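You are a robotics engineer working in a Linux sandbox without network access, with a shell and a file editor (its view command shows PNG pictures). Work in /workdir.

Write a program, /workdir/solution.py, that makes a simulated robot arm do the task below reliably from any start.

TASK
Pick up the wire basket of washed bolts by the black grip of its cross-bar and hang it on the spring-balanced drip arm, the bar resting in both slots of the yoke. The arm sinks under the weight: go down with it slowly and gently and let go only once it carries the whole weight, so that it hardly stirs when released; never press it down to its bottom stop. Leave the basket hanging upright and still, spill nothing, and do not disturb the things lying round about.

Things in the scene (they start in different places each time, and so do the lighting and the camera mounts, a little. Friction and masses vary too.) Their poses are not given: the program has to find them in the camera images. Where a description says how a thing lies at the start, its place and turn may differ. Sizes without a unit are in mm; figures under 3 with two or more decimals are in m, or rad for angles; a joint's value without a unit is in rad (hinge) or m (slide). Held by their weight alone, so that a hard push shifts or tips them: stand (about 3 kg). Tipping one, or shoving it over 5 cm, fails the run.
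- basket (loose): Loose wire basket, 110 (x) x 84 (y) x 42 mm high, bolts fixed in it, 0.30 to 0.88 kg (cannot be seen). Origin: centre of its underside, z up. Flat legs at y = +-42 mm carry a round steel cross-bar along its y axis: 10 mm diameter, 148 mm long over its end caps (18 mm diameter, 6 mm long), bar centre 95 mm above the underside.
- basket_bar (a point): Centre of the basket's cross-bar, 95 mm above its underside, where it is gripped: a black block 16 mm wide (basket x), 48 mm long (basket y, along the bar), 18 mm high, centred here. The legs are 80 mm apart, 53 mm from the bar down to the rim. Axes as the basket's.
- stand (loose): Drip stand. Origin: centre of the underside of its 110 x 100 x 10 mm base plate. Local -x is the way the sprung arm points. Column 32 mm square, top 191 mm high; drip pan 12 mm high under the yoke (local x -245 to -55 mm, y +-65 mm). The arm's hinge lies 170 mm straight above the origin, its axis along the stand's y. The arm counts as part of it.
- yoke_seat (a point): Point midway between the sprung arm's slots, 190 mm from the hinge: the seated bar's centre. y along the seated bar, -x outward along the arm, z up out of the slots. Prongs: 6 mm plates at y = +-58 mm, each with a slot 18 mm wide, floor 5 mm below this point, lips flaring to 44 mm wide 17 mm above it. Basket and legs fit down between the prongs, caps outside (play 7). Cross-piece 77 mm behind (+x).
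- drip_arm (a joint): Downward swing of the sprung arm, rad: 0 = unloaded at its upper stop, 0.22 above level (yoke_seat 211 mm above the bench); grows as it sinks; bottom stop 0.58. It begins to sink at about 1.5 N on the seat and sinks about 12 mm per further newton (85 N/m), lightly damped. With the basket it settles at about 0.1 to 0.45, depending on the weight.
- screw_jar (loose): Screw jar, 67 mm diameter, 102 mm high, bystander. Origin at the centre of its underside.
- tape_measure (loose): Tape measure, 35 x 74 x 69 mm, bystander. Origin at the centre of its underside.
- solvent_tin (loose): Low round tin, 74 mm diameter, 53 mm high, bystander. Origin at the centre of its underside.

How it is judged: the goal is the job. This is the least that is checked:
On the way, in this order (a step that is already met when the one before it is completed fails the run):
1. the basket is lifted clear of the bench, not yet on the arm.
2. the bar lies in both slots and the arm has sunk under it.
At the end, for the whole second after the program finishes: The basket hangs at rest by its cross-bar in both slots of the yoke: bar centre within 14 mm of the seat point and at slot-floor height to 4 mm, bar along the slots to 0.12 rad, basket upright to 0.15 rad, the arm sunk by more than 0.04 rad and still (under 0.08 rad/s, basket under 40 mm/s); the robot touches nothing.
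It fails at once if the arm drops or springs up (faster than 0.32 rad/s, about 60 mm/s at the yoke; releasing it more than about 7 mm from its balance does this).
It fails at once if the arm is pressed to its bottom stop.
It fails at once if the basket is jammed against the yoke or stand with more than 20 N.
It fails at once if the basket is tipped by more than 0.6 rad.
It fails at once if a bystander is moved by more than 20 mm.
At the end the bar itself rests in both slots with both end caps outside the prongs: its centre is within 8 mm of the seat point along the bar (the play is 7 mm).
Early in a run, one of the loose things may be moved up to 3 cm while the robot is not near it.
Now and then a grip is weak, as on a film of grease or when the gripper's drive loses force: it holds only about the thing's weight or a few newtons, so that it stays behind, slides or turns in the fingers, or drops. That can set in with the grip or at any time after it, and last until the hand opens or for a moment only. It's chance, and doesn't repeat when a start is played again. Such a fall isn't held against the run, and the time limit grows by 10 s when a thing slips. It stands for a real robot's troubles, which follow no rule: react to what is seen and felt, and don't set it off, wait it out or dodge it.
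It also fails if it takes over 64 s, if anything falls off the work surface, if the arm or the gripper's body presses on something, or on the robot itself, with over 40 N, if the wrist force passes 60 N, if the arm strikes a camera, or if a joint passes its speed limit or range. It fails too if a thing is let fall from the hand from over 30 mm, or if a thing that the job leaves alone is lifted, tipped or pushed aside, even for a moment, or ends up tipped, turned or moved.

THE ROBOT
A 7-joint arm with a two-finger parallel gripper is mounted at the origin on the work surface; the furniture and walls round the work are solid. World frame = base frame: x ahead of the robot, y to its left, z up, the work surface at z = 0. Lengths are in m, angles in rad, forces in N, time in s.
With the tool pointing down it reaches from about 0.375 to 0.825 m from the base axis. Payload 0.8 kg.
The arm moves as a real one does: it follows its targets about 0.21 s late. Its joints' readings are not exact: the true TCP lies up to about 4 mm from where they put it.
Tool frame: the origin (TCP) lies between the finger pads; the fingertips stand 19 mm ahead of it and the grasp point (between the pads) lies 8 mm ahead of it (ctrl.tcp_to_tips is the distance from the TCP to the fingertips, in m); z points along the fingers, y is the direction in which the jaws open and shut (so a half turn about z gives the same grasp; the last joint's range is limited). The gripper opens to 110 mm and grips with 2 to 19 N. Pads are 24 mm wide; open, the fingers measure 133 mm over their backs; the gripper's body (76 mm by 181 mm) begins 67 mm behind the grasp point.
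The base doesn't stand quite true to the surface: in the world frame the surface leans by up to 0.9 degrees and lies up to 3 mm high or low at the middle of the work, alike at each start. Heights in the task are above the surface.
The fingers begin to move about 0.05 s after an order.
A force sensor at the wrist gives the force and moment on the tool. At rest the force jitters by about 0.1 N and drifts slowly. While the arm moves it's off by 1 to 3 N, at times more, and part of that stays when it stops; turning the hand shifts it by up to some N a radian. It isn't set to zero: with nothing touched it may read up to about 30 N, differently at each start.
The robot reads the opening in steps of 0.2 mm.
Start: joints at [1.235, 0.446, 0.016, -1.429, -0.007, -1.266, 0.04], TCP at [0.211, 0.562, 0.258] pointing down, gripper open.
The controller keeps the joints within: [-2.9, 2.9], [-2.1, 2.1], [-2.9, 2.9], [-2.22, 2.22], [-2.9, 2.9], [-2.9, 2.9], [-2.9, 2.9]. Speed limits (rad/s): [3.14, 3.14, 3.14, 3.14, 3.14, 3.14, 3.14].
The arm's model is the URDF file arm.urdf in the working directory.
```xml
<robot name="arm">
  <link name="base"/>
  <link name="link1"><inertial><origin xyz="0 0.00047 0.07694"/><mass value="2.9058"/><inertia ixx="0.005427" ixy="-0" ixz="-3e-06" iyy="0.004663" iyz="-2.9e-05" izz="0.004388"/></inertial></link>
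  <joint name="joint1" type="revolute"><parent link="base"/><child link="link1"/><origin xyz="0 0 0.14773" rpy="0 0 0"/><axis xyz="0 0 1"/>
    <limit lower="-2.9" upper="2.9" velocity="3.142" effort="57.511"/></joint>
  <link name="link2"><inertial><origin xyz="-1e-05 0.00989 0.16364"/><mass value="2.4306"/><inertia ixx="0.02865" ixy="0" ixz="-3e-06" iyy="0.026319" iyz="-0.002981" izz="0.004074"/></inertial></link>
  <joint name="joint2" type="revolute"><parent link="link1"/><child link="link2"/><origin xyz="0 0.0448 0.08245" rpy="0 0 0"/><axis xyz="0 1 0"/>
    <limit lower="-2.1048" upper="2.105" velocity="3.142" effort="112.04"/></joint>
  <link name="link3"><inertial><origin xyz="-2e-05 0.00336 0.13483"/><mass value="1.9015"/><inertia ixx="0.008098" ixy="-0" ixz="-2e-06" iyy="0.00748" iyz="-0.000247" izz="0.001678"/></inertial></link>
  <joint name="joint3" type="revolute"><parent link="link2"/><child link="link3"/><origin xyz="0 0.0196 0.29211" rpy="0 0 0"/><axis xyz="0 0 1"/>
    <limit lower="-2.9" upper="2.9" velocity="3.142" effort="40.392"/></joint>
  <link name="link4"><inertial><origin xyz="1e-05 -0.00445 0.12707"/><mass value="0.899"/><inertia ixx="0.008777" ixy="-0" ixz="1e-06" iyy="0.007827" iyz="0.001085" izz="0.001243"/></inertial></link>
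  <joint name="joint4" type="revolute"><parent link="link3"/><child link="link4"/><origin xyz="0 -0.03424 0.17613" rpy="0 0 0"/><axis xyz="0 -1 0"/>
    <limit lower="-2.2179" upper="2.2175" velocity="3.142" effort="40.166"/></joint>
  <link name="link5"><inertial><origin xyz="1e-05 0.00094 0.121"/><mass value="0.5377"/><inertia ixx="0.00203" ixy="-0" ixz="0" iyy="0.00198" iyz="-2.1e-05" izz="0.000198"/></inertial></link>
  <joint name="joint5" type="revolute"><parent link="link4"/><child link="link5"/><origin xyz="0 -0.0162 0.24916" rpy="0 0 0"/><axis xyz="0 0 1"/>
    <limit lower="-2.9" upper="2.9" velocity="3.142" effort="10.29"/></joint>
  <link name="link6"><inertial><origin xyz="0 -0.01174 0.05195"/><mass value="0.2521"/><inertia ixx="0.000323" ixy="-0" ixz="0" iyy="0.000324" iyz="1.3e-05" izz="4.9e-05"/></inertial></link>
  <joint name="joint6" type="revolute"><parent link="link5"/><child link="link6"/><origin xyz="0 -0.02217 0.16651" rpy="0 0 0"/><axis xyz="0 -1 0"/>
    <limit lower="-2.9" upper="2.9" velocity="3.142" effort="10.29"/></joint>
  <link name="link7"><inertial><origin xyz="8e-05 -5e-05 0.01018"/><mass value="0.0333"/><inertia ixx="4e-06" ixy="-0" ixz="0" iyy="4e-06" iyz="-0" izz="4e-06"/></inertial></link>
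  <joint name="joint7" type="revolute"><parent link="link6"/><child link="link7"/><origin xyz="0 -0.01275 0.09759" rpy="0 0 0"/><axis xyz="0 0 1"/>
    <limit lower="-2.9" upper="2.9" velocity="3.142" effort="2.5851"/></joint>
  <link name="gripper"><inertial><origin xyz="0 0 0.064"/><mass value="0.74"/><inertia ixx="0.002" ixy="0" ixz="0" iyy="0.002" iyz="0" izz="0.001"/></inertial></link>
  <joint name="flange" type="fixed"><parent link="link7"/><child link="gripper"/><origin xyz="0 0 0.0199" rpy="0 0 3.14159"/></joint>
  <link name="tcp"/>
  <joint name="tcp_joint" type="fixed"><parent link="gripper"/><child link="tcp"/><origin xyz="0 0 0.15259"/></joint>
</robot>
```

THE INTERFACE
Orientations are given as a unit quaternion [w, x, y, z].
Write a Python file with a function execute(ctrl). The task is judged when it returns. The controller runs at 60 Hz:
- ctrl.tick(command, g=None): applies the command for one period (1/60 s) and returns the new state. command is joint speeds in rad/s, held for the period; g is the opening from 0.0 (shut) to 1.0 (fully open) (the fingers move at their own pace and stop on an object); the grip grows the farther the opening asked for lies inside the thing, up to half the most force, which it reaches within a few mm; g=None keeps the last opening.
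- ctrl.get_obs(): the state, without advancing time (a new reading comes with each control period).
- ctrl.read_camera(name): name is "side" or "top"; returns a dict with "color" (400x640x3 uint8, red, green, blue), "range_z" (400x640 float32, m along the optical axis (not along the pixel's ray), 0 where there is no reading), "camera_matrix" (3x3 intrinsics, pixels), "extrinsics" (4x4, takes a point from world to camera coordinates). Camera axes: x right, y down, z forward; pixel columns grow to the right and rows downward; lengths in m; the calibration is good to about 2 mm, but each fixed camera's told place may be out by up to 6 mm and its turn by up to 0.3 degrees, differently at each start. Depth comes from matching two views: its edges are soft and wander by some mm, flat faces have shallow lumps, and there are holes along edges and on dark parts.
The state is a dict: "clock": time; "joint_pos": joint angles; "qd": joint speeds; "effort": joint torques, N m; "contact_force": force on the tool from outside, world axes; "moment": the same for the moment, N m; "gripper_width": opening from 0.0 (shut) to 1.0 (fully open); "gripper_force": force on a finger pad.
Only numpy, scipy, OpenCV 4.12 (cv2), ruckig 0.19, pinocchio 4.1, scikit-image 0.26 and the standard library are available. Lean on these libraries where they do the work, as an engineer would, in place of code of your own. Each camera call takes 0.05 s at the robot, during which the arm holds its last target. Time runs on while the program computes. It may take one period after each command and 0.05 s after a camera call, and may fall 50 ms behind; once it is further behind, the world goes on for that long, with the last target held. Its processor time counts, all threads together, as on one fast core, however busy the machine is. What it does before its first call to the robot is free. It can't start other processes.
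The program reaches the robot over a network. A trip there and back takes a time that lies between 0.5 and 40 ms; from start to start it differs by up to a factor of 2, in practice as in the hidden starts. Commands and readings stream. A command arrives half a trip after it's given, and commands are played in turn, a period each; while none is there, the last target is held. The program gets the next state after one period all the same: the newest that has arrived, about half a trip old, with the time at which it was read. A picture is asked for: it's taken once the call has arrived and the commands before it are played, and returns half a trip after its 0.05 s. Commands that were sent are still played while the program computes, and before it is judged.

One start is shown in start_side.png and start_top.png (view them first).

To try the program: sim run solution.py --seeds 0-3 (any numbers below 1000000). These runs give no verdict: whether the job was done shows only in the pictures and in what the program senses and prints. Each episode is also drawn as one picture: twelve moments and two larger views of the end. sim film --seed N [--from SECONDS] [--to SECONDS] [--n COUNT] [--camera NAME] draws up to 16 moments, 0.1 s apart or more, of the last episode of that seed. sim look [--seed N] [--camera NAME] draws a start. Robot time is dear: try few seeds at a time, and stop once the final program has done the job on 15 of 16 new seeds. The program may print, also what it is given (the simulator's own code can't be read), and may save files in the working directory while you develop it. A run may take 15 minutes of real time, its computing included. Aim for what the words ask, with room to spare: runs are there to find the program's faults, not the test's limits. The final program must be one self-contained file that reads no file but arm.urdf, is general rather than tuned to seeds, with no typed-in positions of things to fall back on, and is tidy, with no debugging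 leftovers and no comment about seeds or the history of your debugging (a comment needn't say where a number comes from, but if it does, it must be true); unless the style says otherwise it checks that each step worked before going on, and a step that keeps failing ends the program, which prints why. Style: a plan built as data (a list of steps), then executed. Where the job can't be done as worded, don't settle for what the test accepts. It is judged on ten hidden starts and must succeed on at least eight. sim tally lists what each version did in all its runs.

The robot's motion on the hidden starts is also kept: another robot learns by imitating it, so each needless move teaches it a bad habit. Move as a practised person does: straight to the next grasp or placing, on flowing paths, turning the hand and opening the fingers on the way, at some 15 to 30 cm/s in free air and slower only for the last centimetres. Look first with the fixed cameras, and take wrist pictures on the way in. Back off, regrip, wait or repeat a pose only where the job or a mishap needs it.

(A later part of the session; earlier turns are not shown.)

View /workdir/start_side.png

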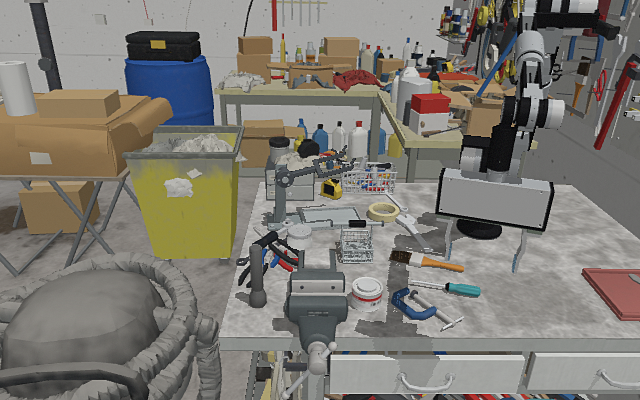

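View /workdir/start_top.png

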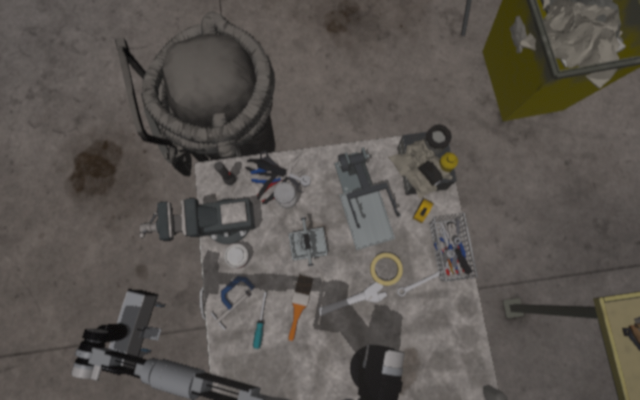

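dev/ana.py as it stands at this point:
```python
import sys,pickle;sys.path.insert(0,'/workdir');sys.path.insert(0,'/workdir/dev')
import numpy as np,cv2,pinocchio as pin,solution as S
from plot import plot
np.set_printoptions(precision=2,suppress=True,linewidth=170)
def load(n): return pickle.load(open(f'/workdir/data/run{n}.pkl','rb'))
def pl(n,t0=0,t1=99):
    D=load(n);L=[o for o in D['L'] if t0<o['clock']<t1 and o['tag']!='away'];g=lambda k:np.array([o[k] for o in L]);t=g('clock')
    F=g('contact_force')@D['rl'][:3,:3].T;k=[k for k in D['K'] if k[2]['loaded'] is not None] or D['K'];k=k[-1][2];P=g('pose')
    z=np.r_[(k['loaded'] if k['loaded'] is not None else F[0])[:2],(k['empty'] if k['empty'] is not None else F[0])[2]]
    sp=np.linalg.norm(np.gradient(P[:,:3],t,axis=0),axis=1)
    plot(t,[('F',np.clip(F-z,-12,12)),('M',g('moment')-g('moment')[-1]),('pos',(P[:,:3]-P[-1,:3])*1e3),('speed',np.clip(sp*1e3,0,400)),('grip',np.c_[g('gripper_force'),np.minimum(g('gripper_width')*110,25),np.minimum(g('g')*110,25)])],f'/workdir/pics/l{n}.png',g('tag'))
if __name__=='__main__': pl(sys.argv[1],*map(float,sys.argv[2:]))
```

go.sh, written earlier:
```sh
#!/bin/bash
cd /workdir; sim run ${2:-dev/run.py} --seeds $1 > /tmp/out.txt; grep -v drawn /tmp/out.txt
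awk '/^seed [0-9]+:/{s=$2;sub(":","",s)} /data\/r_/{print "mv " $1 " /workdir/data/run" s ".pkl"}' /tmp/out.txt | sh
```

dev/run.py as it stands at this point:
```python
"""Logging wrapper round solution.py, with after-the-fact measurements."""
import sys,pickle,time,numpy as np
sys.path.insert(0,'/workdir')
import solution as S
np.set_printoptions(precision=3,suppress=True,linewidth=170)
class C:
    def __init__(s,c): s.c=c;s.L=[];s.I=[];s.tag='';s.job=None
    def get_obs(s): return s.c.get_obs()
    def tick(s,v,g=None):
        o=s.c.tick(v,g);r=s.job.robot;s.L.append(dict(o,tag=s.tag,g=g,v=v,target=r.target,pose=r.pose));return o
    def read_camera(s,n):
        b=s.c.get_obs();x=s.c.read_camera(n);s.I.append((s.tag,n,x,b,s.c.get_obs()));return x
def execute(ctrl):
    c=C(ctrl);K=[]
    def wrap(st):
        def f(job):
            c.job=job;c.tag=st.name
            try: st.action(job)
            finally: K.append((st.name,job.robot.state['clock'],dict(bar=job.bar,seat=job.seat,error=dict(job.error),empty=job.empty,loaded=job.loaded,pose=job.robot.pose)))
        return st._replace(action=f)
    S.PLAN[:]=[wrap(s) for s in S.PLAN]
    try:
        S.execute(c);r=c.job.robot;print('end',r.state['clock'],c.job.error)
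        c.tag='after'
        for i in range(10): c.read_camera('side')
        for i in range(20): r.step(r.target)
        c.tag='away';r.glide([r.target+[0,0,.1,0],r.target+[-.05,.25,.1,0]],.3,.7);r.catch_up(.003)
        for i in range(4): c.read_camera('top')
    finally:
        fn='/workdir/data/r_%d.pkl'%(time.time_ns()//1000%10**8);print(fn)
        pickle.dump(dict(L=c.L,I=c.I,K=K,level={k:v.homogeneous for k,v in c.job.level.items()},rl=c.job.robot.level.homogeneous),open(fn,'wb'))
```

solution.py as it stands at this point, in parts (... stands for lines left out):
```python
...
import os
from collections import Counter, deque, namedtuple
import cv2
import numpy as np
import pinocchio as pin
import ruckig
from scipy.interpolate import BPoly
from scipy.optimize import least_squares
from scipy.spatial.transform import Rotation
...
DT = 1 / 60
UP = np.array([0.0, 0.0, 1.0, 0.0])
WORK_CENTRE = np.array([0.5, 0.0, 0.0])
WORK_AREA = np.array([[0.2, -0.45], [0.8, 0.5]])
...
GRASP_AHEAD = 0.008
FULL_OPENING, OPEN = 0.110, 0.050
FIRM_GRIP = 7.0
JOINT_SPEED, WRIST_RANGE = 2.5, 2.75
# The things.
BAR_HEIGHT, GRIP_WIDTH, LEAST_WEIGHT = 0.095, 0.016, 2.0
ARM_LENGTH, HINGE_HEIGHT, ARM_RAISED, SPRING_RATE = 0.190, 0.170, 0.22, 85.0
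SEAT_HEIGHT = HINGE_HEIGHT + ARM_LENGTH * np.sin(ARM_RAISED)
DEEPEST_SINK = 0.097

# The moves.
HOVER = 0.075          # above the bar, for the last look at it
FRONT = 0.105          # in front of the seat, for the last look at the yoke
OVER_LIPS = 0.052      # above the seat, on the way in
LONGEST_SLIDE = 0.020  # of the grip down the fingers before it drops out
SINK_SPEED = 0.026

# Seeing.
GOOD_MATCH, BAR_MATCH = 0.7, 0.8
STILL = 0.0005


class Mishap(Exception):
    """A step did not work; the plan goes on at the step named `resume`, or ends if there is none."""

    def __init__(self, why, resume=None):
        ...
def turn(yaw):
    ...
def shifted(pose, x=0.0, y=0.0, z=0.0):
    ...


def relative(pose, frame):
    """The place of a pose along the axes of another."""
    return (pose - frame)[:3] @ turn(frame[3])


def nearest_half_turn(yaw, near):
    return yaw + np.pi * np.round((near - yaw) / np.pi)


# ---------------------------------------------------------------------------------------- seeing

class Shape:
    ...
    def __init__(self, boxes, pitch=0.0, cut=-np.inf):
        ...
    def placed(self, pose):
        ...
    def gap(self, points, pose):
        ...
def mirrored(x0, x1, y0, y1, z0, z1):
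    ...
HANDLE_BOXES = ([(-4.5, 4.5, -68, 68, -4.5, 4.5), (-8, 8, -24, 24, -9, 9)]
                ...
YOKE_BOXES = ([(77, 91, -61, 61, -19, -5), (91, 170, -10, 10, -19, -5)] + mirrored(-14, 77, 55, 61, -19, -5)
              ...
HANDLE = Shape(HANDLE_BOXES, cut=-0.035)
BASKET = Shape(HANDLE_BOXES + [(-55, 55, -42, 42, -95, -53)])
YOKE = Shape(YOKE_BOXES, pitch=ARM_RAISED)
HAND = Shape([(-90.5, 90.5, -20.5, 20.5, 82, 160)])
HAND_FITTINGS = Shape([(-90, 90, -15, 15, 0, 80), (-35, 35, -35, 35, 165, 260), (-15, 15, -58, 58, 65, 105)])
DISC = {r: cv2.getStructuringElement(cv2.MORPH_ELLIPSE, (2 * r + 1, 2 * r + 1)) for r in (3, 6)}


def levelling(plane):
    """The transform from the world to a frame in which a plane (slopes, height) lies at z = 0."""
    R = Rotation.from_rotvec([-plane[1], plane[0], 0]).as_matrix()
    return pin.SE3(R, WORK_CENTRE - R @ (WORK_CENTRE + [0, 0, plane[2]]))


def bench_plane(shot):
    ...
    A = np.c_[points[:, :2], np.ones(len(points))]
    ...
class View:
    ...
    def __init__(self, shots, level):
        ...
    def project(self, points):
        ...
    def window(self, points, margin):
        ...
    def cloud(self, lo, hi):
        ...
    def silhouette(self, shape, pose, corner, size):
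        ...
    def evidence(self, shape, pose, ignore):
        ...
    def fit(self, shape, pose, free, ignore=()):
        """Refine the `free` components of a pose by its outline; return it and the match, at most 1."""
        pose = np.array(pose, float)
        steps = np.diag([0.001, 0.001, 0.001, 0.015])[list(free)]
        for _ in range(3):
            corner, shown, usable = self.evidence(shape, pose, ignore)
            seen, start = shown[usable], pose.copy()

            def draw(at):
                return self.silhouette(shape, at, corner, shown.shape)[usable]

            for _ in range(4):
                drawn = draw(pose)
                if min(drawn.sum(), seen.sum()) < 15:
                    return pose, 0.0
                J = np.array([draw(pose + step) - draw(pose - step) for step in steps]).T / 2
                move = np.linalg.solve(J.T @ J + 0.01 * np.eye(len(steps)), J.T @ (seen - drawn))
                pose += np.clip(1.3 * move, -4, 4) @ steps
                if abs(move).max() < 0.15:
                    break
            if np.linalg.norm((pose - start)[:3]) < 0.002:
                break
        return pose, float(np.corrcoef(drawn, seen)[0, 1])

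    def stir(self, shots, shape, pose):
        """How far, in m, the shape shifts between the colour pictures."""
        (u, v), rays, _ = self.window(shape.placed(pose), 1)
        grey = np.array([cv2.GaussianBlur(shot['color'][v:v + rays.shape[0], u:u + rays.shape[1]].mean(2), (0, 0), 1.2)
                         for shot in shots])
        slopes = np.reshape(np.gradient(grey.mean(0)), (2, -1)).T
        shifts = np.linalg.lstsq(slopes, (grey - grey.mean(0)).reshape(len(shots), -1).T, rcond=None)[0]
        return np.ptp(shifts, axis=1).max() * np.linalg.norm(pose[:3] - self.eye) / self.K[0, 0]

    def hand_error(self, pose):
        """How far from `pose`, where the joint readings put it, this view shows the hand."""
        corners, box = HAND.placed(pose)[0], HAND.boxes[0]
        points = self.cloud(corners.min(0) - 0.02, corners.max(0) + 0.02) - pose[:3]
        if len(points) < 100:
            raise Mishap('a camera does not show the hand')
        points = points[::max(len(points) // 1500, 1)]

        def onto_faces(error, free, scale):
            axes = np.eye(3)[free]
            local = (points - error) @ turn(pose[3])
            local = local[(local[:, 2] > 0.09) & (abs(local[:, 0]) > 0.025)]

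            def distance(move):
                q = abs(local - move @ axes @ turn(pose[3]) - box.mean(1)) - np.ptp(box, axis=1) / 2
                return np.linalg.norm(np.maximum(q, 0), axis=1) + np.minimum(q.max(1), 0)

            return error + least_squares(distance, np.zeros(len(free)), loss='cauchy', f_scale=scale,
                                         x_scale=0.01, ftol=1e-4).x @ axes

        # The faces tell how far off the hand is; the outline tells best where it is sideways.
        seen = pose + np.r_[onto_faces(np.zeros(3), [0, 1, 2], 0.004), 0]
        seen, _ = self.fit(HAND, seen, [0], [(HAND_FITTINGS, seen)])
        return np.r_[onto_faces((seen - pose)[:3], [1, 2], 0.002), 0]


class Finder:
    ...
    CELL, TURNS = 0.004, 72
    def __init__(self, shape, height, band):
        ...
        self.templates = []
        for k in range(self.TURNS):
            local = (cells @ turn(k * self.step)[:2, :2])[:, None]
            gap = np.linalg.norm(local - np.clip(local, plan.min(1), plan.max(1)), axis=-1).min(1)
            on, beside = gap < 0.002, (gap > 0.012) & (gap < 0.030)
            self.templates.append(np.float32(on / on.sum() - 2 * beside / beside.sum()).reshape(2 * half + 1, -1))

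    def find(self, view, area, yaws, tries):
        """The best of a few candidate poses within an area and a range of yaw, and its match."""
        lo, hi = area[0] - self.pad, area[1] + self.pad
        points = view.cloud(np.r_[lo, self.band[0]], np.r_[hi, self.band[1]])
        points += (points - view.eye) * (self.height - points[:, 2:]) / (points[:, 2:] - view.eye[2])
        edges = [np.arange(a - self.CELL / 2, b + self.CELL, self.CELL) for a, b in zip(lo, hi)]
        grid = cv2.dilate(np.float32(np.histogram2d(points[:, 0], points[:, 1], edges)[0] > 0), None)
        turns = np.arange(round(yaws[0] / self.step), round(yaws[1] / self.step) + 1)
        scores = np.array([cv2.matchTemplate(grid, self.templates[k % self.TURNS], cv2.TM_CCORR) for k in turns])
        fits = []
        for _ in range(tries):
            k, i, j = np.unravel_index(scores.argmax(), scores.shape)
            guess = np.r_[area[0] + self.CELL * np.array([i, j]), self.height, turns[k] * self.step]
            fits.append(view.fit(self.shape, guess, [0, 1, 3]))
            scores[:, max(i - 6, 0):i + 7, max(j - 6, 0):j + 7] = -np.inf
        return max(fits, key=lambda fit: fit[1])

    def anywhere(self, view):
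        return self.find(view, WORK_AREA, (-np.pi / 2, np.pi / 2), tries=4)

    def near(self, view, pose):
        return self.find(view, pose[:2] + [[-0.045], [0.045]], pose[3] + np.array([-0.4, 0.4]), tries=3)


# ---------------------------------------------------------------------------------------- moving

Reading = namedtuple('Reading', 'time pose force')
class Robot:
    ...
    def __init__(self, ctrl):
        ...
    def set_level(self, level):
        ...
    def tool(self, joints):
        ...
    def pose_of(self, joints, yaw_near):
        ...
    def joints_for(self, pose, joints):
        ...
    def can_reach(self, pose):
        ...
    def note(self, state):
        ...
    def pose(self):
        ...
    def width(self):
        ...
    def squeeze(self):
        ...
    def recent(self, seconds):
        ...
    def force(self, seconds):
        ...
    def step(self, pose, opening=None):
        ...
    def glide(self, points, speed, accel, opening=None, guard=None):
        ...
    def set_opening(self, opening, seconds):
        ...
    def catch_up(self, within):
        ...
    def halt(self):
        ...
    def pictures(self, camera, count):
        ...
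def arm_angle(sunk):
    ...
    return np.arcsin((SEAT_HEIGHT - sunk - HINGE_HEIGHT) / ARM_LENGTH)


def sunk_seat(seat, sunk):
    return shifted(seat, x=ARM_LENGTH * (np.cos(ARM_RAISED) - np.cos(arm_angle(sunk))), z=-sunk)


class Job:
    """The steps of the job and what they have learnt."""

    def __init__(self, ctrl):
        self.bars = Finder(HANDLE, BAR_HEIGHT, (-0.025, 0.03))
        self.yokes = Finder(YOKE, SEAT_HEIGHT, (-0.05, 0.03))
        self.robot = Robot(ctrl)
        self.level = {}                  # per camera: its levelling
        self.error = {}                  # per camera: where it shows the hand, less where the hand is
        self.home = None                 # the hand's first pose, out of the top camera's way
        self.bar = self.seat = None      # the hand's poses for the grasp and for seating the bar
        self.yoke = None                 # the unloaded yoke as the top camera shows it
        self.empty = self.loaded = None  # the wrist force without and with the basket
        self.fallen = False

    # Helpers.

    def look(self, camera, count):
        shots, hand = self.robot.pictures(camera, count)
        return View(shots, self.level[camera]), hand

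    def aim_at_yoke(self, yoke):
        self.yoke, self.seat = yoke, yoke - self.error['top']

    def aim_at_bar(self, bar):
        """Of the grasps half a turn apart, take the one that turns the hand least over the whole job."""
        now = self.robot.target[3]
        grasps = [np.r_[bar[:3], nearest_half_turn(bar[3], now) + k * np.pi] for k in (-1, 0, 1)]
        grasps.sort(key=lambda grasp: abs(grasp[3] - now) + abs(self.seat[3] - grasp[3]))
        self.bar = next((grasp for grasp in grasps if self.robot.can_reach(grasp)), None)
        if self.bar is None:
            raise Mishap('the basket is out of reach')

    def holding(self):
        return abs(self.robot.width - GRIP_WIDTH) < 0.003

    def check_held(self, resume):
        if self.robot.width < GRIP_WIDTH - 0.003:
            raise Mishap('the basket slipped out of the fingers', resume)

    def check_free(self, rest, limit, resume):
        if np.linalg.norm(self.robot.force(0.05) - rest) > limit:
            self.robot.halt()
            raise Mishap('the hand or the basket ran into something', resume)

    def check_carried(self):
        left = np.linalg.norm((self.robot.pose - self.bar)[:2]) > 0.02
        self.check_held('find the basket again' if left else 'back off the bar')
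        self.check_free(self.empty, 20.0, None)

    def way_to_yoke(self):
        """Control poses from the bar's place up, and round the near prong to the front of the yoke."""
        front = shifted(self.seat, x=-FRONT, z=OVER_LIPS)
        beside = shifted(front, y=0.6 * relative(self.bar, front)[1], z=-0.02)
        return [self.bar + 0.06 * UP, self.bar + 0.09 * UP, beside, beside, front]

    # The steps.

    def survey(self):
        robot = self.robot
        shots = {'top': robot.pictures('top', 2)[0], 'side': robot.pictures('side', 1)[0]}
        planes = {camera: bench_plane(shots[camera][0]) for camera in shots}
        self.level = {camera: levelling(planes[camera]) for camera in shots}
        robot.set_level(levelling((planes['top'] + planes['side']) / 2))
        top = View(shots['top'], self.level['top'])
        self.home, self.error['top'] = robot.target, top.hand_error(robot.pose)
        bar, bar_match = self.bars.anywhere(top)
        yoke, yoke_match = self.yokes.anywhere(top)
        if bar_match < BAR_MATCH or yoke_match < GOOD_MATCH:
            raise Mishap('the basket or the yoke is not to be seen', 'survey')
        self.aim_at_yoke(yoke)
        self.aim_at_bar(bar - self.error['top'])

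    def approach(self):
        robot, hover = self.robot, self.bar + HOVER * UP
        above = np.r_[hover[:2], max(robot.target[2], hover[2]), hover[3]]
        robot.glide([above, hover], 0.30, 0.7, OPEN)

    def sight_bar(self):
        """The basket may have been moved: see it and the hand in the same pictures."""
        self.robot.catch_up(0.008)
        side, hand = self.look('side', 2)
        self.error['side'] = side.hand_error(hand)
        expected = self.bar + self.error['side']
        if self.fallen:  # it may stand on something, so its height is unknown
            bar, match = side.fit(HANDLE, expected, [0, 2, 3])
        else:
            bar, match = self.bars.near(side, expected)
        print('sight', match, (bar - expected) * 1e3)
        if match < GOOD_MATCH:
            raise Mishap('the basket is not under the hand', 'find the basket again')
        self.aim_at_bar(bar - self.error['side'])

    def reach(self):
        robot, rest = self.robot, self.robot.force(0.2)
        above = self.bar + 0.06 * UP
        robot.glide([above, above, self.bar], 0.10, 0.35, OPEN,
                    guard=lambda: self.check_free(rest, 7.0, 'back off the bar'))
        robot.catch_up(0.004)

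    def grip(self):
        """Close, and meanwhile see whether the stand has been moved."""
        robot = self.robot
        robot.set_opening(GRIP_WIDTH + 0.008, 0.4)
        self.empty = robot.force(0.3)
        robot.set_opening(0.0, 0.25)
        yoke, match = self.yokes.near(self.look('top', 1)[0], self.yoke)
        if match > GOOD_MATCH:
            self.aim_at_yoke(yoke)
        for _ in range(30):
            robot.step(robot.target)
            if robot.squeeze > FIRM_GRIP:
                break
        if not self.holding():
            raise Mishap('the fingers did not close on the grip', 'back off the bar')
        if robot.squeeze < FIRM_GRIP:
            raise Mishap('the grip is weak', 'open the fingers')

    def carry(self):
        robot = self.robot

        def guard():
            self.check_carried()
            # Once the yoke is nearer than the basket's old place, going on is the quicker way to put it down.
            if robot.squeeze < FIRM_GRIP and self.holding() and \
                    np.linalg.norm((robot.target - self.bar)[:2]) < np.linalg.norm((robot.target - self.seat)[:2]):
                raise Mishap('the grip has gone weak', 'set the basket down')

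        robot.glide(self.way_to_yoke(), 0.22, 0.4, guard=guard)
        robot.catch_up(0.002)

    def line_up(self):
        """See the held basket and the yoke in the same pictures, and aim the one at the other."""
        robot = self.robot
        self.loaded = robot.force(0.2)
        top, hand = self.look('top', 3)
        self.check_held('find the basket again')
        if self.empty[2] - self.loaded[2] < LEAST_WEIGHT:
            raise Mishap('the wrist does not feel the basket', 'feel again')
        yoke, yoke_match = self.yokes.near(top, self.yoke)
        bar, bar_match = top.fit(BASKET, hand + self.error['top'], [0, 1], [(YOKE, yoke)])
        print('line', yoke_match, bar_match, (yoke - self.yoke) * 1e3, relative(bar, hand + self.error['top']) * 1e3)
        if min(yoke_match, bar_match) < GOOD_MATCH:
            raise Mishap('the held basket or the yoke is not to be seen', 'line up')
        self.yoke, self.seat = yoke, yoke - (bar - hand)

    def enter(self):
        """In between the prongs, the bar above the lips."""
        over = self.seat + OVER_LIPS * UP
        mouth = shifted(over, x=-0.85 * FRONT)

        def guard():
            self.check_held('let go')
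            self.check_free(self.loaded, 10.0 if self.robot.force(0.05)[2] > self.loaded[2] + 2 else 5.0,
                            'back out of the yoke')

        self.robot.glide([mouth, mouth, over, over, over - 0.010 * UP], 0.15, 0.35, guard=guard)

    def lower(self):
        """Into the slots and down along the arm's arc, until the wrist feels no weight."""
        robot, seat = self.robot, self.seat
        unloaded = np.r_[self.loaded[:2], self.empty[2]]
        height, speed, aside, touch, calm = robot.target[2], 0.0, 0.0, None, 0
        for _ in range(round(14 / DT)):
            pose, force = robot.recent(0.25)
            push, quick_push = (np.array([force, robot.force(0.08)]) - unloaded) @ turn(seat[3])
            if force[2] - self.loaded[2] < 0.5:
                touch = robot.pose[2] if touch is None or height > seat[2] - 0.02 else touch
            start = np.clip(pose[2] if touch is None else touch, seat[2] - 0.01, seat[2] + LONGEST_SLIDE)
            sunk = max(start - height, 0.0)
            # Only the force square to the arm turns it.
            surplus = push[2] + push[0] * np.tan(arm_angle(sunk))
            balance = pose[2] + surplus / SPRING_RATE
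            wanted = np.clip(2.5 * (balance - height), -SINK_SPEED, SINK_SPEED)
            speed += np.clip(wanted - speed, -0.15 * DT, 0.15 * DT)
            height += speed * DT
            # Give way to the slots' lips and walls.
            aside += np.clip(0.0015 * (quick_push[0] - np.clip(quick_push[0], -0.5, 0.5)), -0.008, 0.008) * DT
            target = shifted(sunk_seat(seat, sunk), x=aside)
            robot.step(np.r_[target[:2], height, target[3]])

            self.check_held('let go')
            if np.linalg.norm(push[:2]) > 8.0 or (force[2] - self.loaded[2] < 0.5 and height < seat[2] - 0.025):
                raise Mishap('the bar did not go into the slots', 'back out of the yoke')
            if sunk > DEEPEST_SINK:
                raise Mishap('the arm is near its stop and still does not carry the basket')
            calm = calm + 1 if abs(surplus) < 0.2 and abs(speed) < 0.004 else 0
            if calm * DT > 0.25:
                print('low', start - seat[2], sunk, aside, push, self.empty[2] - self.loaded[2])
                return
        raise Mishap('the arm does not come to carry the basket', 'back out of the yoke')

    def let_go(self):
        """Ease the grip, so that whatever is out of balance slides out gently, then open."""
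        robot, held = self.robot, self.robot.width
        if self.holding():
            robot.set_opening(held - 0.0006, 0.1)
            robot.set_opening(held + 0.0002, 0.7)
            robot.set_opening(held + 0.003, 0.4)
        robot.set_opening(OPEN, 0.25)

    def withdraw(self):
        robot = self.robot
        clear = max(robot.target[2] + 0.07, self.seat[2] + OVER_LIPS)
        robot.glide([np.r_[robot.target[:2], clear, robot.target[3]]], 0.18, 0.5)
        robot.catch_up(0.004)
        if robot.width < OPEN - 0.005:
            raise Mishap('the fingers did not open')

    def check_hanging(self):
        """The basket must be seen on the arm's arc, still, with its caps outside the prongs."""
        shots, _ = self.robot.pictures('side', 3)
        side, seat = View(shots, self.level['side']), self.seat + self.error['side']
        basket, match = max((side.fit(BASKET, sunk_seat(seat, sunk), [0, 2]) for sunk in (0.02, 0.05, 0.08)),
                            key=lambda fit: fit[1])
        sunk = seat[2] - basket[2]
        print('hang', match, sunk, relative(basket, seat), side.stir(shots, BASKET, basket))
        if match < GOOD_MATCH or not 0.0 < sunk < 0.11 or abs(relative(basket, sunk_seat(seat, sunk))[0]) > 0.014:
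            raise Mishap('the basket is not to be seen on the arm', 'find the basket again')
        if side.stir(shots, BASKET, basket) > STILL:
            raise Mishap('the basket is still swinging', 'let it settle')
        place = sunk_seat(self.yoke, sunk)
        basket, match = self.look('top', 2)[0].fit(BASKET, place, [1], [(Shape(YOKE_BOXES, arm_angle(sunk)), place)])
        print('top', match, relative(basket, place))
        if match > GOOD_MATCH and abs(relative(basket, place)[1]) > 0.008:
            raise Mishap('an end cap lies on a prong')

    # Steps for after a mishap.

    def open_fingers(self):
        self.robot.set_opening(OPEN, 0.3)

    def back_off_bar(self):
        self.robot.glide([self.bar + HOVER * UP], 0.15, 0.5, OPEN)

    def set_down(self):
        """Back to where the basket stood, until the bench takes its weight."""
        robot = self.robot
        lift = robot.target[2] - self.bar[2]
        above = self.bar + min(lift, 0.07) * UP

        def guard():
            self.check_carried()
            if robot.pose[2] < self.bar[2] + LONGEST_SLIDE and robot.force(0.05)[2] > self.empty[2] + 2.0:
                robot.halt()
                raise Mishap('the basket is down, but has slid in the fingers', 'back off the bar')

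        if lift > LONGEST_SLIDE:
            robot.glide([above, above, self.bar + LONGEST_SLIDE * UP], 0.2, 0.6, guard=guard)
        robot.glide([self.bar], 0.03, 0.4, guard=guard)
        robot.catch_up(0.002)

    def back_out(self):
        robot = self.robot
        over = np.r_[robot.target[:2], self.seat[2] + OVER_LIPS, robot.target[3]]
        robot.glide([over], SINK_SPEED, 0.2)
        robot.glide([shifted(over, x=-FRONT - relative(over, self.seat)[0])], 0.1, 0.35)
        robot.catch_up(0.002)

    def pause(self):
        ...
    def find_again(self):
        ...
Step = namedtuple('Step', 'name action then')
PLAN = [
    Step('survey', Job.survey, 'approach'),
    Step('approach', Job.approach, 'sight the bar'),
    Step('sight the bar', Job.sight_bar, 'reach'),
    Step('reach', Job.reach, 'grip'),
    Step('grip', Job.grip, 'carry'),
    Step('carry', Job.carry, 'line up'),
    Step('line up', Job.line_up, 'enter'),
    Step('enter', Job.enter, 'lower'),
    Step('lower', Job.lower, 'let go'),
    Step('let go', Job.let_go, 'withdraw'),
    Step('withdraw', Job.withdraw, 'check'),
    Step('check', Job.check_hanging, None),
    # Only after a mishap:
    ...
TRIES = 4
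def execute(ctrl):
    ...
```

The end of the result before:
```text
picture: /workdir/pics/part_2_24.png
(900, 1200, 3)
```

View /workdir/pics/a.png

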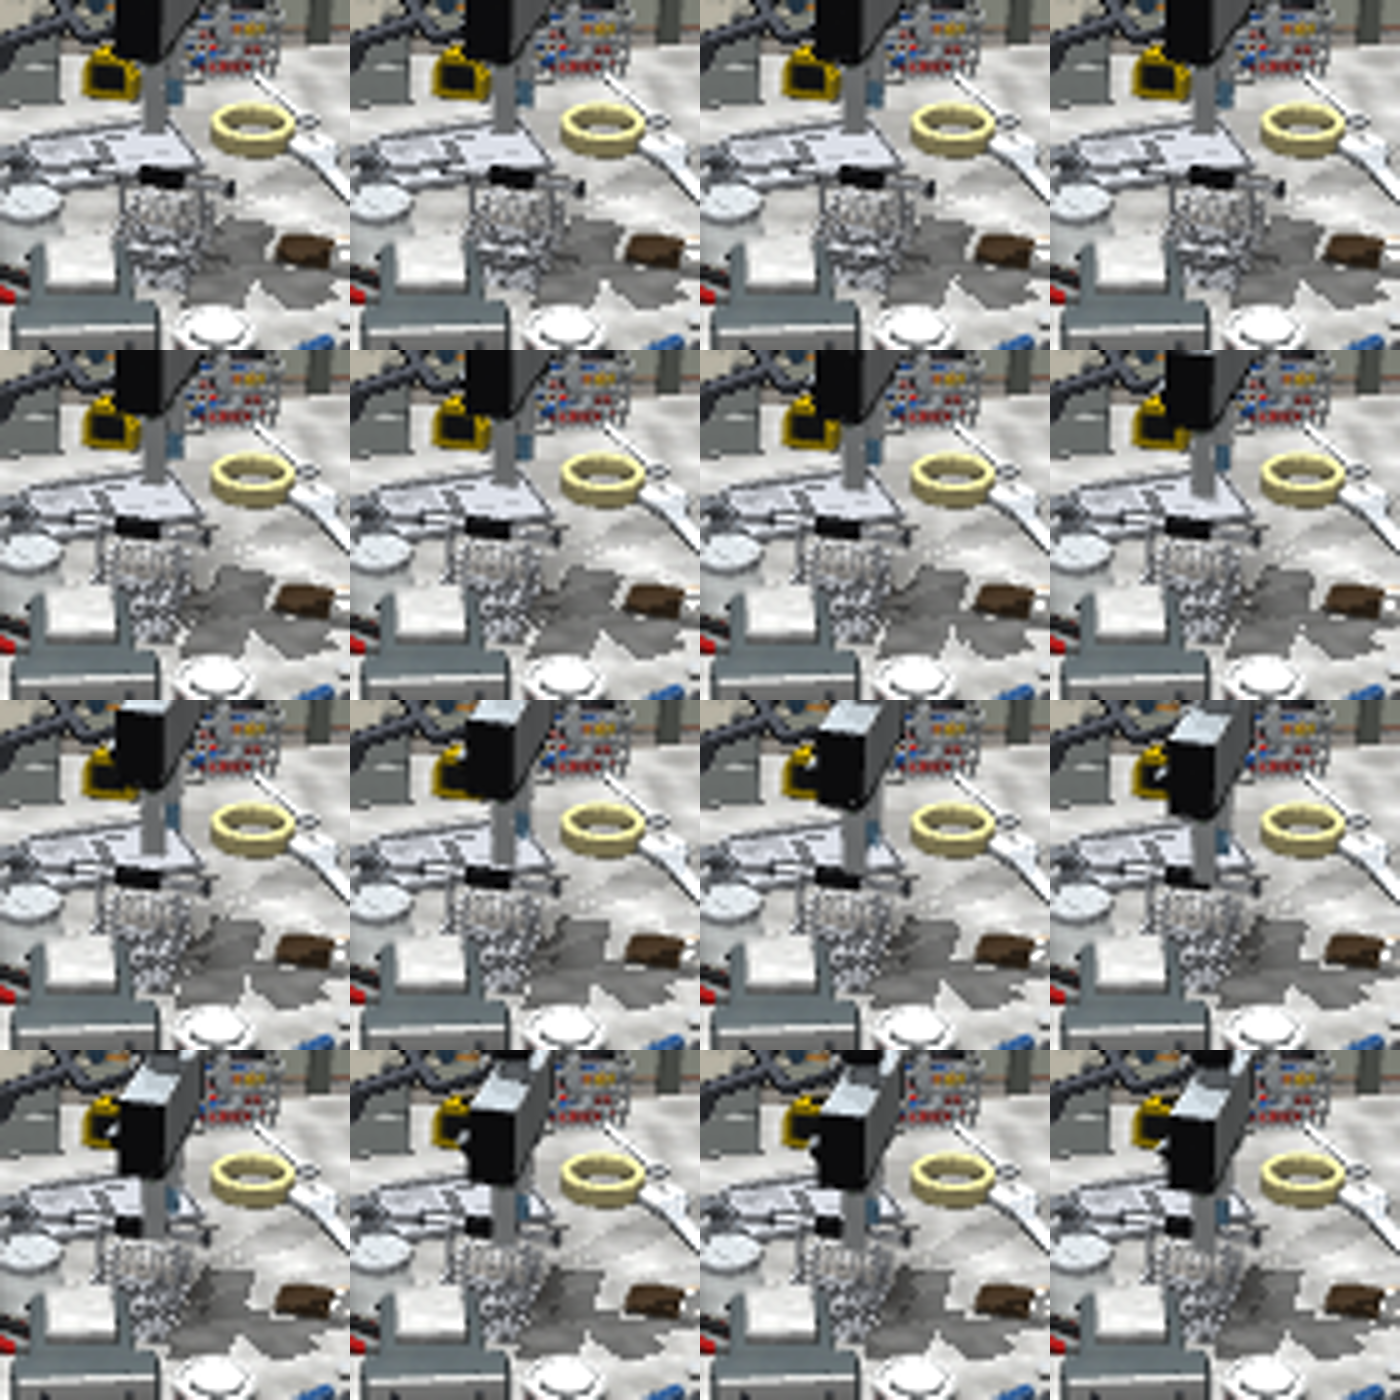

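```bash
cd /workdir; cat > dev/t5.py <<'E'
from ana import *
ARM=[(77, 91, -61, 61, -19, -5), (91, 165, -10, 10, -19, -5)]+S.mirrored(30, 77, 55, 61, -19, -5)
for n in sys.argv[1:]:
    D=load(n);lv={c:pin.SE3(m) for c,m in D['level'].items()};K=[k for k in D['K'] if k[0]=='let go'][-1][2]
    s=[i[2] for i in D['I'] if i[0]=='after'][:3];v=S.View(s,lv['side']);seat=K['seat']+K['error']['side'];out=[]
    ks=np.arange(0,.101,.01)
    for k in ks:
        p=S.sunk_seat(seat,k);sh=S.Shape(S.YOKE_BOXES,S.arm_angle(k));c,sn,us=v.evidence(sh,p,[(S.BASKET,p)]);out.append(np.corrcoef(v.silhouette(sh,p,c,sn.shape)[us],sn[us])[0,1])
    k=ks[np.argmax(out)];p=S.sunk_seat(seat,k);b,q=v.fit(S.BASKET,p,[0,2],[(S.Shape(S.YOKE_BOXES,S.arm_angle(k)),p)])
    print(n,'true %.0f'%((K['seat'][2]-K['pose'][2])*1e3),'best',k,np.round(out,2).tolist(),'basket %.2f'%q,S.relative(b,seat)*1e3)
E
python3 dev/t5.py 0 1 2 3 4 5 6 7 8 9 10 11 12 13 14 15 21 23 24
```

```text
0 true 20 best 0.02 [0.55, 0.72, 0.8, 0.7, 0.46, 0.31, 0.2, 0.19, 0.17, 0.08, 0.01] basket 0.82 [ -4.33  -0.04 -23.59]
1 true 60 best 0.06 [-0.13, -0.01, 0.16, 0.34, 0.52, 0.69, 0.82, 0.71, 0.44, 0.18, 0.04] basket 0.85 [ -5.73   0.6  -66.25]
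2 true 38 best 0.04 [0.1, 0.21, 0.41, 0.7, 0.85, 0.69, 0.44, 0.21, 0.08, 0.04, 0.01] basket 0.90 [ -1.42   0.08 -37.06]
3 true 62 best 0.06 [-0.16, -0.02, 0.11, 0.26, 0.44, 0.68, 0.78, 0.66, 0.38, 0.15, 0.03] basket 0.89 [ -3.5   -0.03 -61.36]
4 true 23 best 0.03 [0.37, 0.56, 0.77, 0.84, 0.69, 0.42, 0.16, 0.01, -0.01, -0.08, -0.17] basket 0.92 [ -5.77   0.2  -27.07]
5 true 28 best 0.03 [0.38, 0.56, 0.77, 0.81, 0.63, 0.34, 0.11, 0.02, -0.04, -0.1, -0.19] basket 0.88 [ -4.05  -0.05 -29.41]
6 true 56 best 0.05 [-0.01, 0.09, 0.23, 0.4, 0.62, 0.79, 0.78, 0.56, 0.27, 0.06, -0.05] basket 0.86 [ -4.62   0.02 -55.79]
7 true 47 best 0.05 [0.13, 0.22, 0.33, 0.54, 0.77, 0.83, 0.59, 0.26, 0.02, -0.07, -0.06] basket 0.87 [ -2.49  -0.26 -48.76]
8 true 73 best 0.08 [-0.26, -0.22, -0.08, 0.07, 0.22, 0.44, 0.65, 0.78, 0.81, 0.6, 0.3] basket 0.56 [  -8.87    1.73 -110.09]
9 true 34 best 0.03 [0.24, 0.36, 0.56, 0.78, 0.77, 0.53, 0.3, 0.15, 0.1, 0.05, -0.01] basket 0.91 [ -0.31  -0.86 -34.03]
10 true 27 best 0.03 [0.35, 0.51, 0.69, 0.8, 0.68, 0.4, 0.15, 0.02, -0.01, -0.04, -0.12] basket 0.91 [ -2.29  -0.01 -29.98]
11 true 37 best 0.04 [0.17, 0.31, 0.49, 0.71, 0.86, 0.75, 0.45, 0.18, 0.03, -0.01, -0.09] basket 0.86 [ -3.83  -0.13 -42.15]
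12 true 51 best 0.06 [-0.05, 0.07, 0.18, 0.29, 0.51, 0.77, 0.83, 0.63, 0.37, 0.14, 0.02] basket 0.89 [ -0.64  -0.56 -58.28]
13 true 62 best 0.06 [-0.1, 0.02, 0.14, 0.25, 0.44, 0.65, 0.8, 0.78, 0.52, 0.28, 0.09] basket 0.86 [ -2.93  -0.24 -67.89]
14 true 45 best 0.05 [0.14, 0.28, 0.41, 0.53, 0.73, 0.85, 0.69, 0.39, 0.15, -0.01, -0.09] basket 0.92 [ -3.81  -0.15 -47.52]
15 true 33 best 0.04 [0.13, 0.33, 0.52, 0.73, 0.8, 0.63, 0.38, 0.15, -0.01, -0.05, -0.06] basket 0.89 [ -5.88  -0.05 -38.17]
21 true 15 best 0.02 [0.57, 0.74, 0.78, 0.58, 0.31, 0.1, -0.03, -0.05, -0.09, -0.1, -0.16] basket 0.83 [ -5.78   0.13 -16.11]
23 true -6 best 0.04 [0.26, 0.4, 0.56, 0.73, 0.76, 0.6, 0.42, 0.3, 0.25, 0.25, 0.19] basket 0.82 [ -4.33   0.   -34.92]
24 true -53 best 0.0 [0.75, 0.55, 0.32, 0.15, 0.05, 0.04, 0.05, 0.01, -0.03, -0.12, -0.22] basket 0.10 [30.66 -6.98 31.45]
```

```bash
cd /workdir; python3 - <<'E'
s=open('solution.py').read()
def rep(a,b):
    global s
    assert s.count(a)==1,(s.count(a),a); s=s.replace(a,b)
def between(a,b,new):
    global s
    i=s.index(a);j=s.index(b,i);s=s[:i]+new+s[j:]
rep("HOVER = 0.075 ","HOVER = 0.034 ")
rep("DISC = {","FINGERS = Shape([(25, 38, -12, 12, -11, 80), (-38, -25, -12, 12, -11, 80)])  # at the opening OPEN\nDISC = {")
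rep("def find(self, view, area, yaws, tries):","def find(self, view, area, yaws, tries, ignore=()):")
rep("guess, [0, 1, 3]))","guess, [0, 1, 3], ignore))")
between("    def near(self","\n\n# ----",'''    def near(self, view, pose, ignore=()):
        return self.find(view, pose[:2] + [[-0.045], [0.045]], pose[3] + np.array([-0.4, 0.4]), 3, ignore)
''')
rep("(-0.025, 0.03))","(-0.025, 0.02))")
between("    def stir(self","    def hand_error",'''    def match(self, shape, pose, ignore=()):
        """How well the shape's outline at a pose matches the pictures, at most 1."""
        corner, shown, usable = self.evidence(shape, pose, ignore)
        return correlation(self.silhouette(shape, pose, corner, shown.shape)[usable], shown[usable])

    def stir(self, shots, shape, pose):
        """The share of the pixels round the shape that change between the colour pictures."""
        (u, v), rays, _ = self.window(shape.placed(pose), 1)
        grey = [shot['color'][v:v + rays.shape[0], u:u + rays.shape[1]].mean(2) for shot in shots]
        return np.mean(np.ptp(grey, axis=0) > 20)

''')
rep("float(np.corrcoef(drawn, seen)[0, 1])","correlation(drawn, seen)")
rep("def levelling(plane):",'''def correlation(drawn, seen):
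    return float(np.corrcoef(drawn, seen)[0, 1]) if min(drawn.sum(), seen.sum()) > 15 else 0.0


def levelling(plane):''')
rep("STILL = 0.0005","STILL = 0.04")
between("    def sight_bar(self","    def line_up(",'''    def sight_bar(self):
        """The basket may have been moved: see it and the hand in the same pictures."""
        self.robot.catch_up(0.008)
        side, hand = self.look('side', 2)
        self.error['side'] = side.hand_error(hand)
        bar, match = self.bar_seen(side, hand)
        print('sight', match, (bar - self.bar) * 1e3)
        if match < GOOD_MATCH:
            raise Mishap('the basket is not under the hand', 'find the basket again')
        self.aim_at_bar(bar)

    def reach(self):
        robot, rest = self.robot, self.robot.force(0.2)
        above = self.bar + HOVER * UP
        robot.glide([above, above, self.bar], 0.07, 0.4, OPEN,
                    guard=lambda: self.check_free(rest, 7.0, 'back off the bar'))
        bar, match = self.bar_seen(*self.look('side', 1))
        print('confirm', match, relative(bar, self.bar) * 1e3)
        if match > GOOD_MATCH and np.linalg.norm(relative(bar, self.bar)[:2]) > 0.011:
            raise Mishap('the grip is not between the fingers', 'back off the bar')

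    def grip(self):
        """Close, and meanwhile see whether the stand has been moved."""
        robot = self.robot
        robot.set_opening(GRIP_WIDTH + 0.010, 0.4)
        self.empty = robot.force(0.3)
        robot.set_opening(GRIP_WIDTH - 0.002, 0.25)
        robot.step(robot.target, 0.0)
        yoke, match = self.yokes.near(self.look('top', 1)[0], self.yoke)
        if match > GOOD_MATCH:
            self.aim_at_yoke(yoke)
        for _ in range(30):
            robot.step(robot.target)
            if robot.squeeze > FIRM_GRIP:
                break
        if not self.holding():
            raise Mishap('the fingers did not close on the grip', 'back off the bar')
        if robot.squeeze < FIRM_GRIP:
            raise Mishap('the grip is weak', 'open the fingers')

    def carry(self):
        robot, squeezes = self.robot, deque([FIRM_GRIP], maxlen=5)

        def guard():
            self.check_carried()
            squeezes.append(robot.squeeze)
            # Nearer the yoke than the basket's old place, going on is the quicker way to be rid of it.
            if max(squeezes) < FIRM_GRIP and span(robot.target, self.bar) < span(robot.target, self.seat):
                raise Mishap('the grip has gone weak', 'set the basket down')

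        robot.glide(self.way_to_yoke(), 0.22, 0.4, guard=guard)
        robot.catch_up(0.002)

''')
rep("    def holding(self):",'''    def bar_seen(self, side, hand):
        """The bar near its expected place in a side view that also shows the open fingers."""
        error = self.error['side']
        fingers = [(FINGERS, hand + error)]
        if self.fallen:  # it may stand on something, so its height is unknown
            bar, match = side.fit(HANDLE, self.bar + error, [0, 2, 3], fingers)
        else:
            bar, match = self.bars.near(side, self.bar + error, fingers)
        return bar - error, match

    def holding(self):''')
rep("left = np.linalg.norm((self.robot.pose - self.bar)[:2]) > 0.02\n        self.check_held('find the basket again' if left else","self.check_held('find the basket again' if span(self.robot.pose, self.bar) > 0.02 else")
rep("def nearest_half_turn",'''def span(pose, other):
    """Distance between two poses across the bench."""
    return np.linalg.norm((pose - other)[:2])


def nearest_half_turn''')
between("        yoke, yoke_match = self.yokes.near(top, self.yoke)\n        bar, bar","    def lower(",'''        yoke, match = self.yokes.near(top, self.yoke)
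        if match < GOOD_MATCH:
            raise Mishap('the yoke is not to be seen', 'line up')
        self.error['top'] = top.hand_error(hand)
        self.aim_at_yoke(yoke)
        hand_seen = hand + self.error['top']
        bar, match = top.fit(BASKET, hand_seen, [0, 1], [(YOKE, yoke)])
        print('line', match, relative(bar, hand_seen) * 1e3)
        if match < BAR_MATCH or span(bar, hand_seen) > 0.012:
            raise Mishap('the basket hangs crooked in the fingers', 'set the basket down')
        self.seat = self.seat - (bar - hand_seen)

    def enter(self):
        """In between the prongs, the bar above the lips."""
        over = self.seat + OVER_LIPS * UP
        mouth = shifted(over, x=-0.85 * FRONT)

        def guard():
            self.check_held('let go')
            self.check_free(self.loaded, 4.5, 'back out of the yoke')

        self.robot.glide([mouth, mouth, over, over, over - 0.012 * UP], 0.15, 0.35, guard=guard)

''')
rep('''        if np.linalg.norm(self.robot.force(0.05) - rest) > limit:
''','''        """Stop at a push from outside. A load that only gets lighter is a slip, not a push."""
        force = self.robot.force(0.05)
        push = force - np.r_[rest[:2], np.clip(force[2], rest[2], rest[2] if self.empty is None else max(rest[2], self.empty[2]))]
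        if np.linalg.norm(push) > limit:
''')
between("    def check_hanging(self","    # Steps for after",'''    def check_hanging(self):
        """The arm must be seen sunk and still, and the basket in its yoke with the caps outside the prongs."""
        shots, _ = self.robot.pictures('side', 3)
        side, seat = View(shots, self.level['side']), self.seat + self.error['side']
        match, sunk = max((side.match(sunk_yoke(sunk), sunk_seat(seat, sunk), [(BASKET, sunk_seat(seat, sunk))]), sunk)
                          for sunk in np.arange(0, 0.101, 0.01))
        stir = side.stir(shots, BASKET, sunk_seat(seat, sunk))
        place = sunk_seat(self.yoke, sunk)
        basket, basket_match = self.look('top', 2)[0].fit(BASKET, place, [1], [(sunk_yoke(sunk), place)])
        print('hang', match, sunk, stir, basket_match, relative(basket, place) * 1e3)
        if sunk == 0 and basket_match < BAR_MATCH:
            raise Mishap('the basket is not on the arm', 'find the basket again')
        if stir > STILL:
            raise Mishap('the basket is still swinging', 'let it settle')
        if basket_match < GOOD_MATCH or abs(relative(basket, place)[1]) > 0.008:
            raise Mishap('the bar is not to be seen in both slots', 'check')

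''')
rep("class Job:",'''def sunk_yoke(sunk):
    return Shape(YOKE_BOXES, pitch=arm_angle(sunk))


class Job:''')
between("    def set_down(self","    def back_out",'''    def set_down(self):
        """Back to where the basket stood, until the bench takes its weight."""
        robot = self.robot
        lift = robot.target[2] - self.bar[2]
        above = self.bar + min(lift, 0.09) * UP
        round_prong = self.way_to_yoke()[2:4] if span(robot.target, self.seat) < span(robot.target, self.bar) else []

        def guard():
            self.check_carried()
            if robot.pose[2] < self.bar[2] + LONGEST_SLIDE and robot.force(0.05)[2] > self.empty[2] + 2.0:
                robot.halt()
                raise Mishap('the basket is down, but had slid in the fingers', 'open and back off')

        if lift > LONGEST_SLIDE:
            robot.glide([*round_prong, above, above, self.bar + LONGEST_SLIDE * UP], 0.2, 0.5, guard=guard)
        robot.glide([self.bar], 0.025, 0.4, guard=guard)
        robot.catch_up(0.002)

''')
between("    def back_off_bar","    def set_down",'''    def back_off_bar(self):
        self.open_fingers()
        self.robot.glide([self.bar + HOVER * UP], 0.15, 0.5)

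''')
s=s.replace("'open and back off'","'back off the bar'")
open('solution.py','w').write(s)
E
sed -i "s/pickle.dump(dict(L=c.L,I=c.I,/pickle.dump(dict(L=c.L,I=c.I[:14]+c.I[14:][-24:],/" dev/run.py
dev/go.sh 24-29 | grep -v "end \|data/\|printed"; python3 dev/fin.py 24 25 26 27 28 29
```

```text
seed 24: ran (26.17 s, 0.53 s of it while the program computed)
  peaks (forces smoothed over 0.04 s; joint_speed as a share of its limit): {'wrist_N': 8.78, 'joint_speed': 0.5}
    sight 0.8674641768537595 [ 1.745  3.075 -0.058 30.939]
    confirm 0.8566349702372218 [ 0.35  -1.631  0.   ]
    5.5 s, carry: the basket slipped out of the fingers
    sight 0.8905709766068123 [-3.838 -2.021 -0.18  40.51 ]
    confirm 0.8509408985556413 [-0.574 -0.219  0.   ]
    line 0.9599023824312548 [-0.708 -0.734  0.   ]
    low -0.0011184443001099886 0.06796872508234511 -0.0006267276403330738 [-0.849 -1.193 -0.183] 7.739615929781418
    hang 0.8216524949649632 0.07 0.003472222222222222 0.8554261283079485 [1.427 6.048 0.   ]
    The basket hangs on the drip arm.
seed 25: ran (20.79 s, 0.28 s of it while the program computed)
  peaks (forces smoothed over 0.04 s; joint_speed as a share of its limit): {'wrist_N': 5.9, 'joint_speed': 0.48}
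    sight 0.884196510645219 [-0.377  0.875 -1.366 19.987]
    confirm 0.8445730561850894 [ 0.385 -0.84   0.   ]
    line 0.9559656219741158 [ 0.796 -1.959  0.   ]
    low -0.0012107066462130334 0.03876685963031257 0.0008577231075770047 [ 0.843  0.724 -0.066] 5.186231591584244
    hang 0.8221493895656407 0.04 0.0 0.9679925548213432 [0.043 0.483 0.   ]
    The basket hangs on the drip arm.
seed 26: ran (20.74 s, 0.36 s of it while the program computed)
  peaks (forces smoothed over 0.04 s; joint_speed as a share of its limit): {'wrist_N': 5.09, 'joint_speed': 0.42}
    sight 0.8968715295081524 [-24.326   2.673   2.702  59.3  ]
    confirm 0.908633116234216 [ 1.042 -0.519  0.   ]
    line 0.9726005030102217 [ 0.338 -2.368  0.   ]
    low -0.0005490964590186276 0.029212397943245177 0.0005980653034708539 [ 0.795  0.992 -0.146] 4.3475444345557435
    hang 0.8354561201620221 0.03 0.001937984496124031 0.9607989885286823 [0.331 1.672 0.   ]
    The basket hangs on the drip arm.
seed 27: stopped at 27.30 s: the program stopped with an error, or used up its computing time (27.3 s, 0.26 s of it while the program computed)
  peaks (forces smoothed over 0.04 s; joint_speed as a share of its limit): {'wrist_N': 7.55, 'joint_speed': 0.41}
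    Traceback (most recent call last):
      File "/workdir/dev/run.py", line 31, in execute
        pickle.dump(dict(L=c.L,I=c.I[:14]+c.I[14:][-24:],K=K,level={k:v.homogeneous for k,v in c.job.level.items()},rl=c.job.robot.level.homogeneous),open(fn,'wb'))
        ~~~~~~~~~~~^^^^^^^^^^^^^^^^^^^^^^^^^^^^^^^^^^^^^^^^^^^^^^^^^^^^^^^^^^^^^^^^^^^^^^^^^^^^^^^^^^^^^^^^^^^^^^^^^^^^^^^^^^^^^^^^^^^^^^^^^^^^^^^^^^^^^^^^^^^^^^^^^
    OSError: [Errno 27] File too large
    sight 0.8754682376391822 [ 4.376 -3.272 -2.248 -0.053]
    confirm 0.8519548070023443 [-0.539  0.314  0.   ]
    5.3 s, carry: the basket slipped out of the fingers
    sight 0.8953655761170378 [ 12.866 -15.923  -0.597  -5.081]
    confirm 0.8736129801133595 [ 0.996 -1.886  0.   ]
    9.1 s, carry: the basket slipped out of the fingers
    sight 0.881615007111822 [-2.029  0.977 -0.114  2.956]
    confirm 0.8604247788405837 [ 2.272 -1.141  0.   ]
    line 0.9450101351087267 [ 2.053 -1.934  0.   ]
    low -0.0030033381078998223 0.05515848251580774 0.000933508169090689 [0.404 0.321 0.02 ] 6.528160890865867
    hang 0.7816790882127178 0.06 0.003048780487804878 0.9119010729884679 [0.114 1.502 0.   ]
    The basket hangs on the drip arm.
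seed 28: ran (21.07 s, 0.37 s of it while the program computed)
  peaks (forces smoothed over 0.04 s; joint_speed as a share of its limit): {'wrist_N': 5.07, 'joint_speed': 0.47}
    sight 0.8994625762987476 [-20.006  -2.928   1.14  -22.602]
    confirm 0.8699634162640467 [-0.603  0.02   0.   ]
    line 0.9699248236882918 [-0.174 -2.546  0.   ]
    low 0.002009296230710972 0.02582902163236786 -0.0029834376172262274 [ 0.604  0.258 -0.085] 4.004465055763077
    hang 0.7622195048239786 0.03 0.004004576659038902 0.9756236766151271 [-0.058  1.9    0.   ]
    The basket hangs on the drip arm.
seed 29: ran (22.67 s, 0.29 s of it while the program computed)
  peaks (forces smoothed over 0.04 s; joint_speed as a share of its limit): {'wrist_N': 9.33, 'joint_speed': 0.57}
    sight 0.9071665005051411 [27.181 -1.596  4.202 47.88 ]
    confirm 0.8045443192286611 [ 1.142 -0.957  0.   ]
    line 0.9717292833641002 [ 1.219 -0.394  0.   ]
    low 0.0029124077479681654 0.0715770918607789 0.0003407475409695098 [ 0.399  0.956 -0.098] 8.193387262614559
    hang 0.7240868431626769 0.06 0.003260869565217391 0.9359793555370175 [0.114 2.4   0.   ]
    The basket hangs on the drip arm.
6 run
24 off depth [ 0.3 -0.9] colour [-2.7 -2.4] q 0.85 swing pp um [13.5 13.6] Fz held-free -0.12 empty-free 0.08 W 7.7 arm 0.36 mishaps 5 
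     dtop [-4.7  9.   0.5] dside [ 2.4 -8.4 -0.3] end 21.4
25 off depth [1.5 0.6] colour [0.5 1.1] q 0.92 swing pp um [15.3 13.9] Fz held-free -0.21 empty-free -0.12 W 5.2 arm 0.21 mishaps 0 
     dtop [-5.  -3.1 -1.8] dside [-3.2  2.4 -0.8] end 16.0
26 off depth [-0.4  1.6] colour [0.6 0.6] q 0.91 swing pp um [10.6 11.8] Fz held-free -0.08 empty-free 0.01 W 4.3 arm 0.16 mishaps 0 
     dtop [-6.4  4.1 -2.1] dside [ 1.4 -1.3 -3.4] end 16.0
Traceback (most recent call last):
  File "/workdir/dev/fin.py", line 25, in <module>
    for n in sys.argv[1:]: rep(n,ims)
                           ~~~^^^^^^^
  File "/workdir/dev/fin.py", line 4, in rep
    D=load(n);K={k[0]:k for k in D['K']};lv={c:pin.SE3(m) for c,m in D['level'].items()}
  File "/workdir/dev/ana.py", line 5, in load
    def load(n): return pickle.load(open(f'/workdir/data/run{n}.pkl','rb'))
                        ~~~~~~~~~~~^^^^^^^^^^^^^^^^^^^^^^^^^^^^^^^^^^^^^^^^
_pickle.UnpicklingError: pickle data was truncated
```

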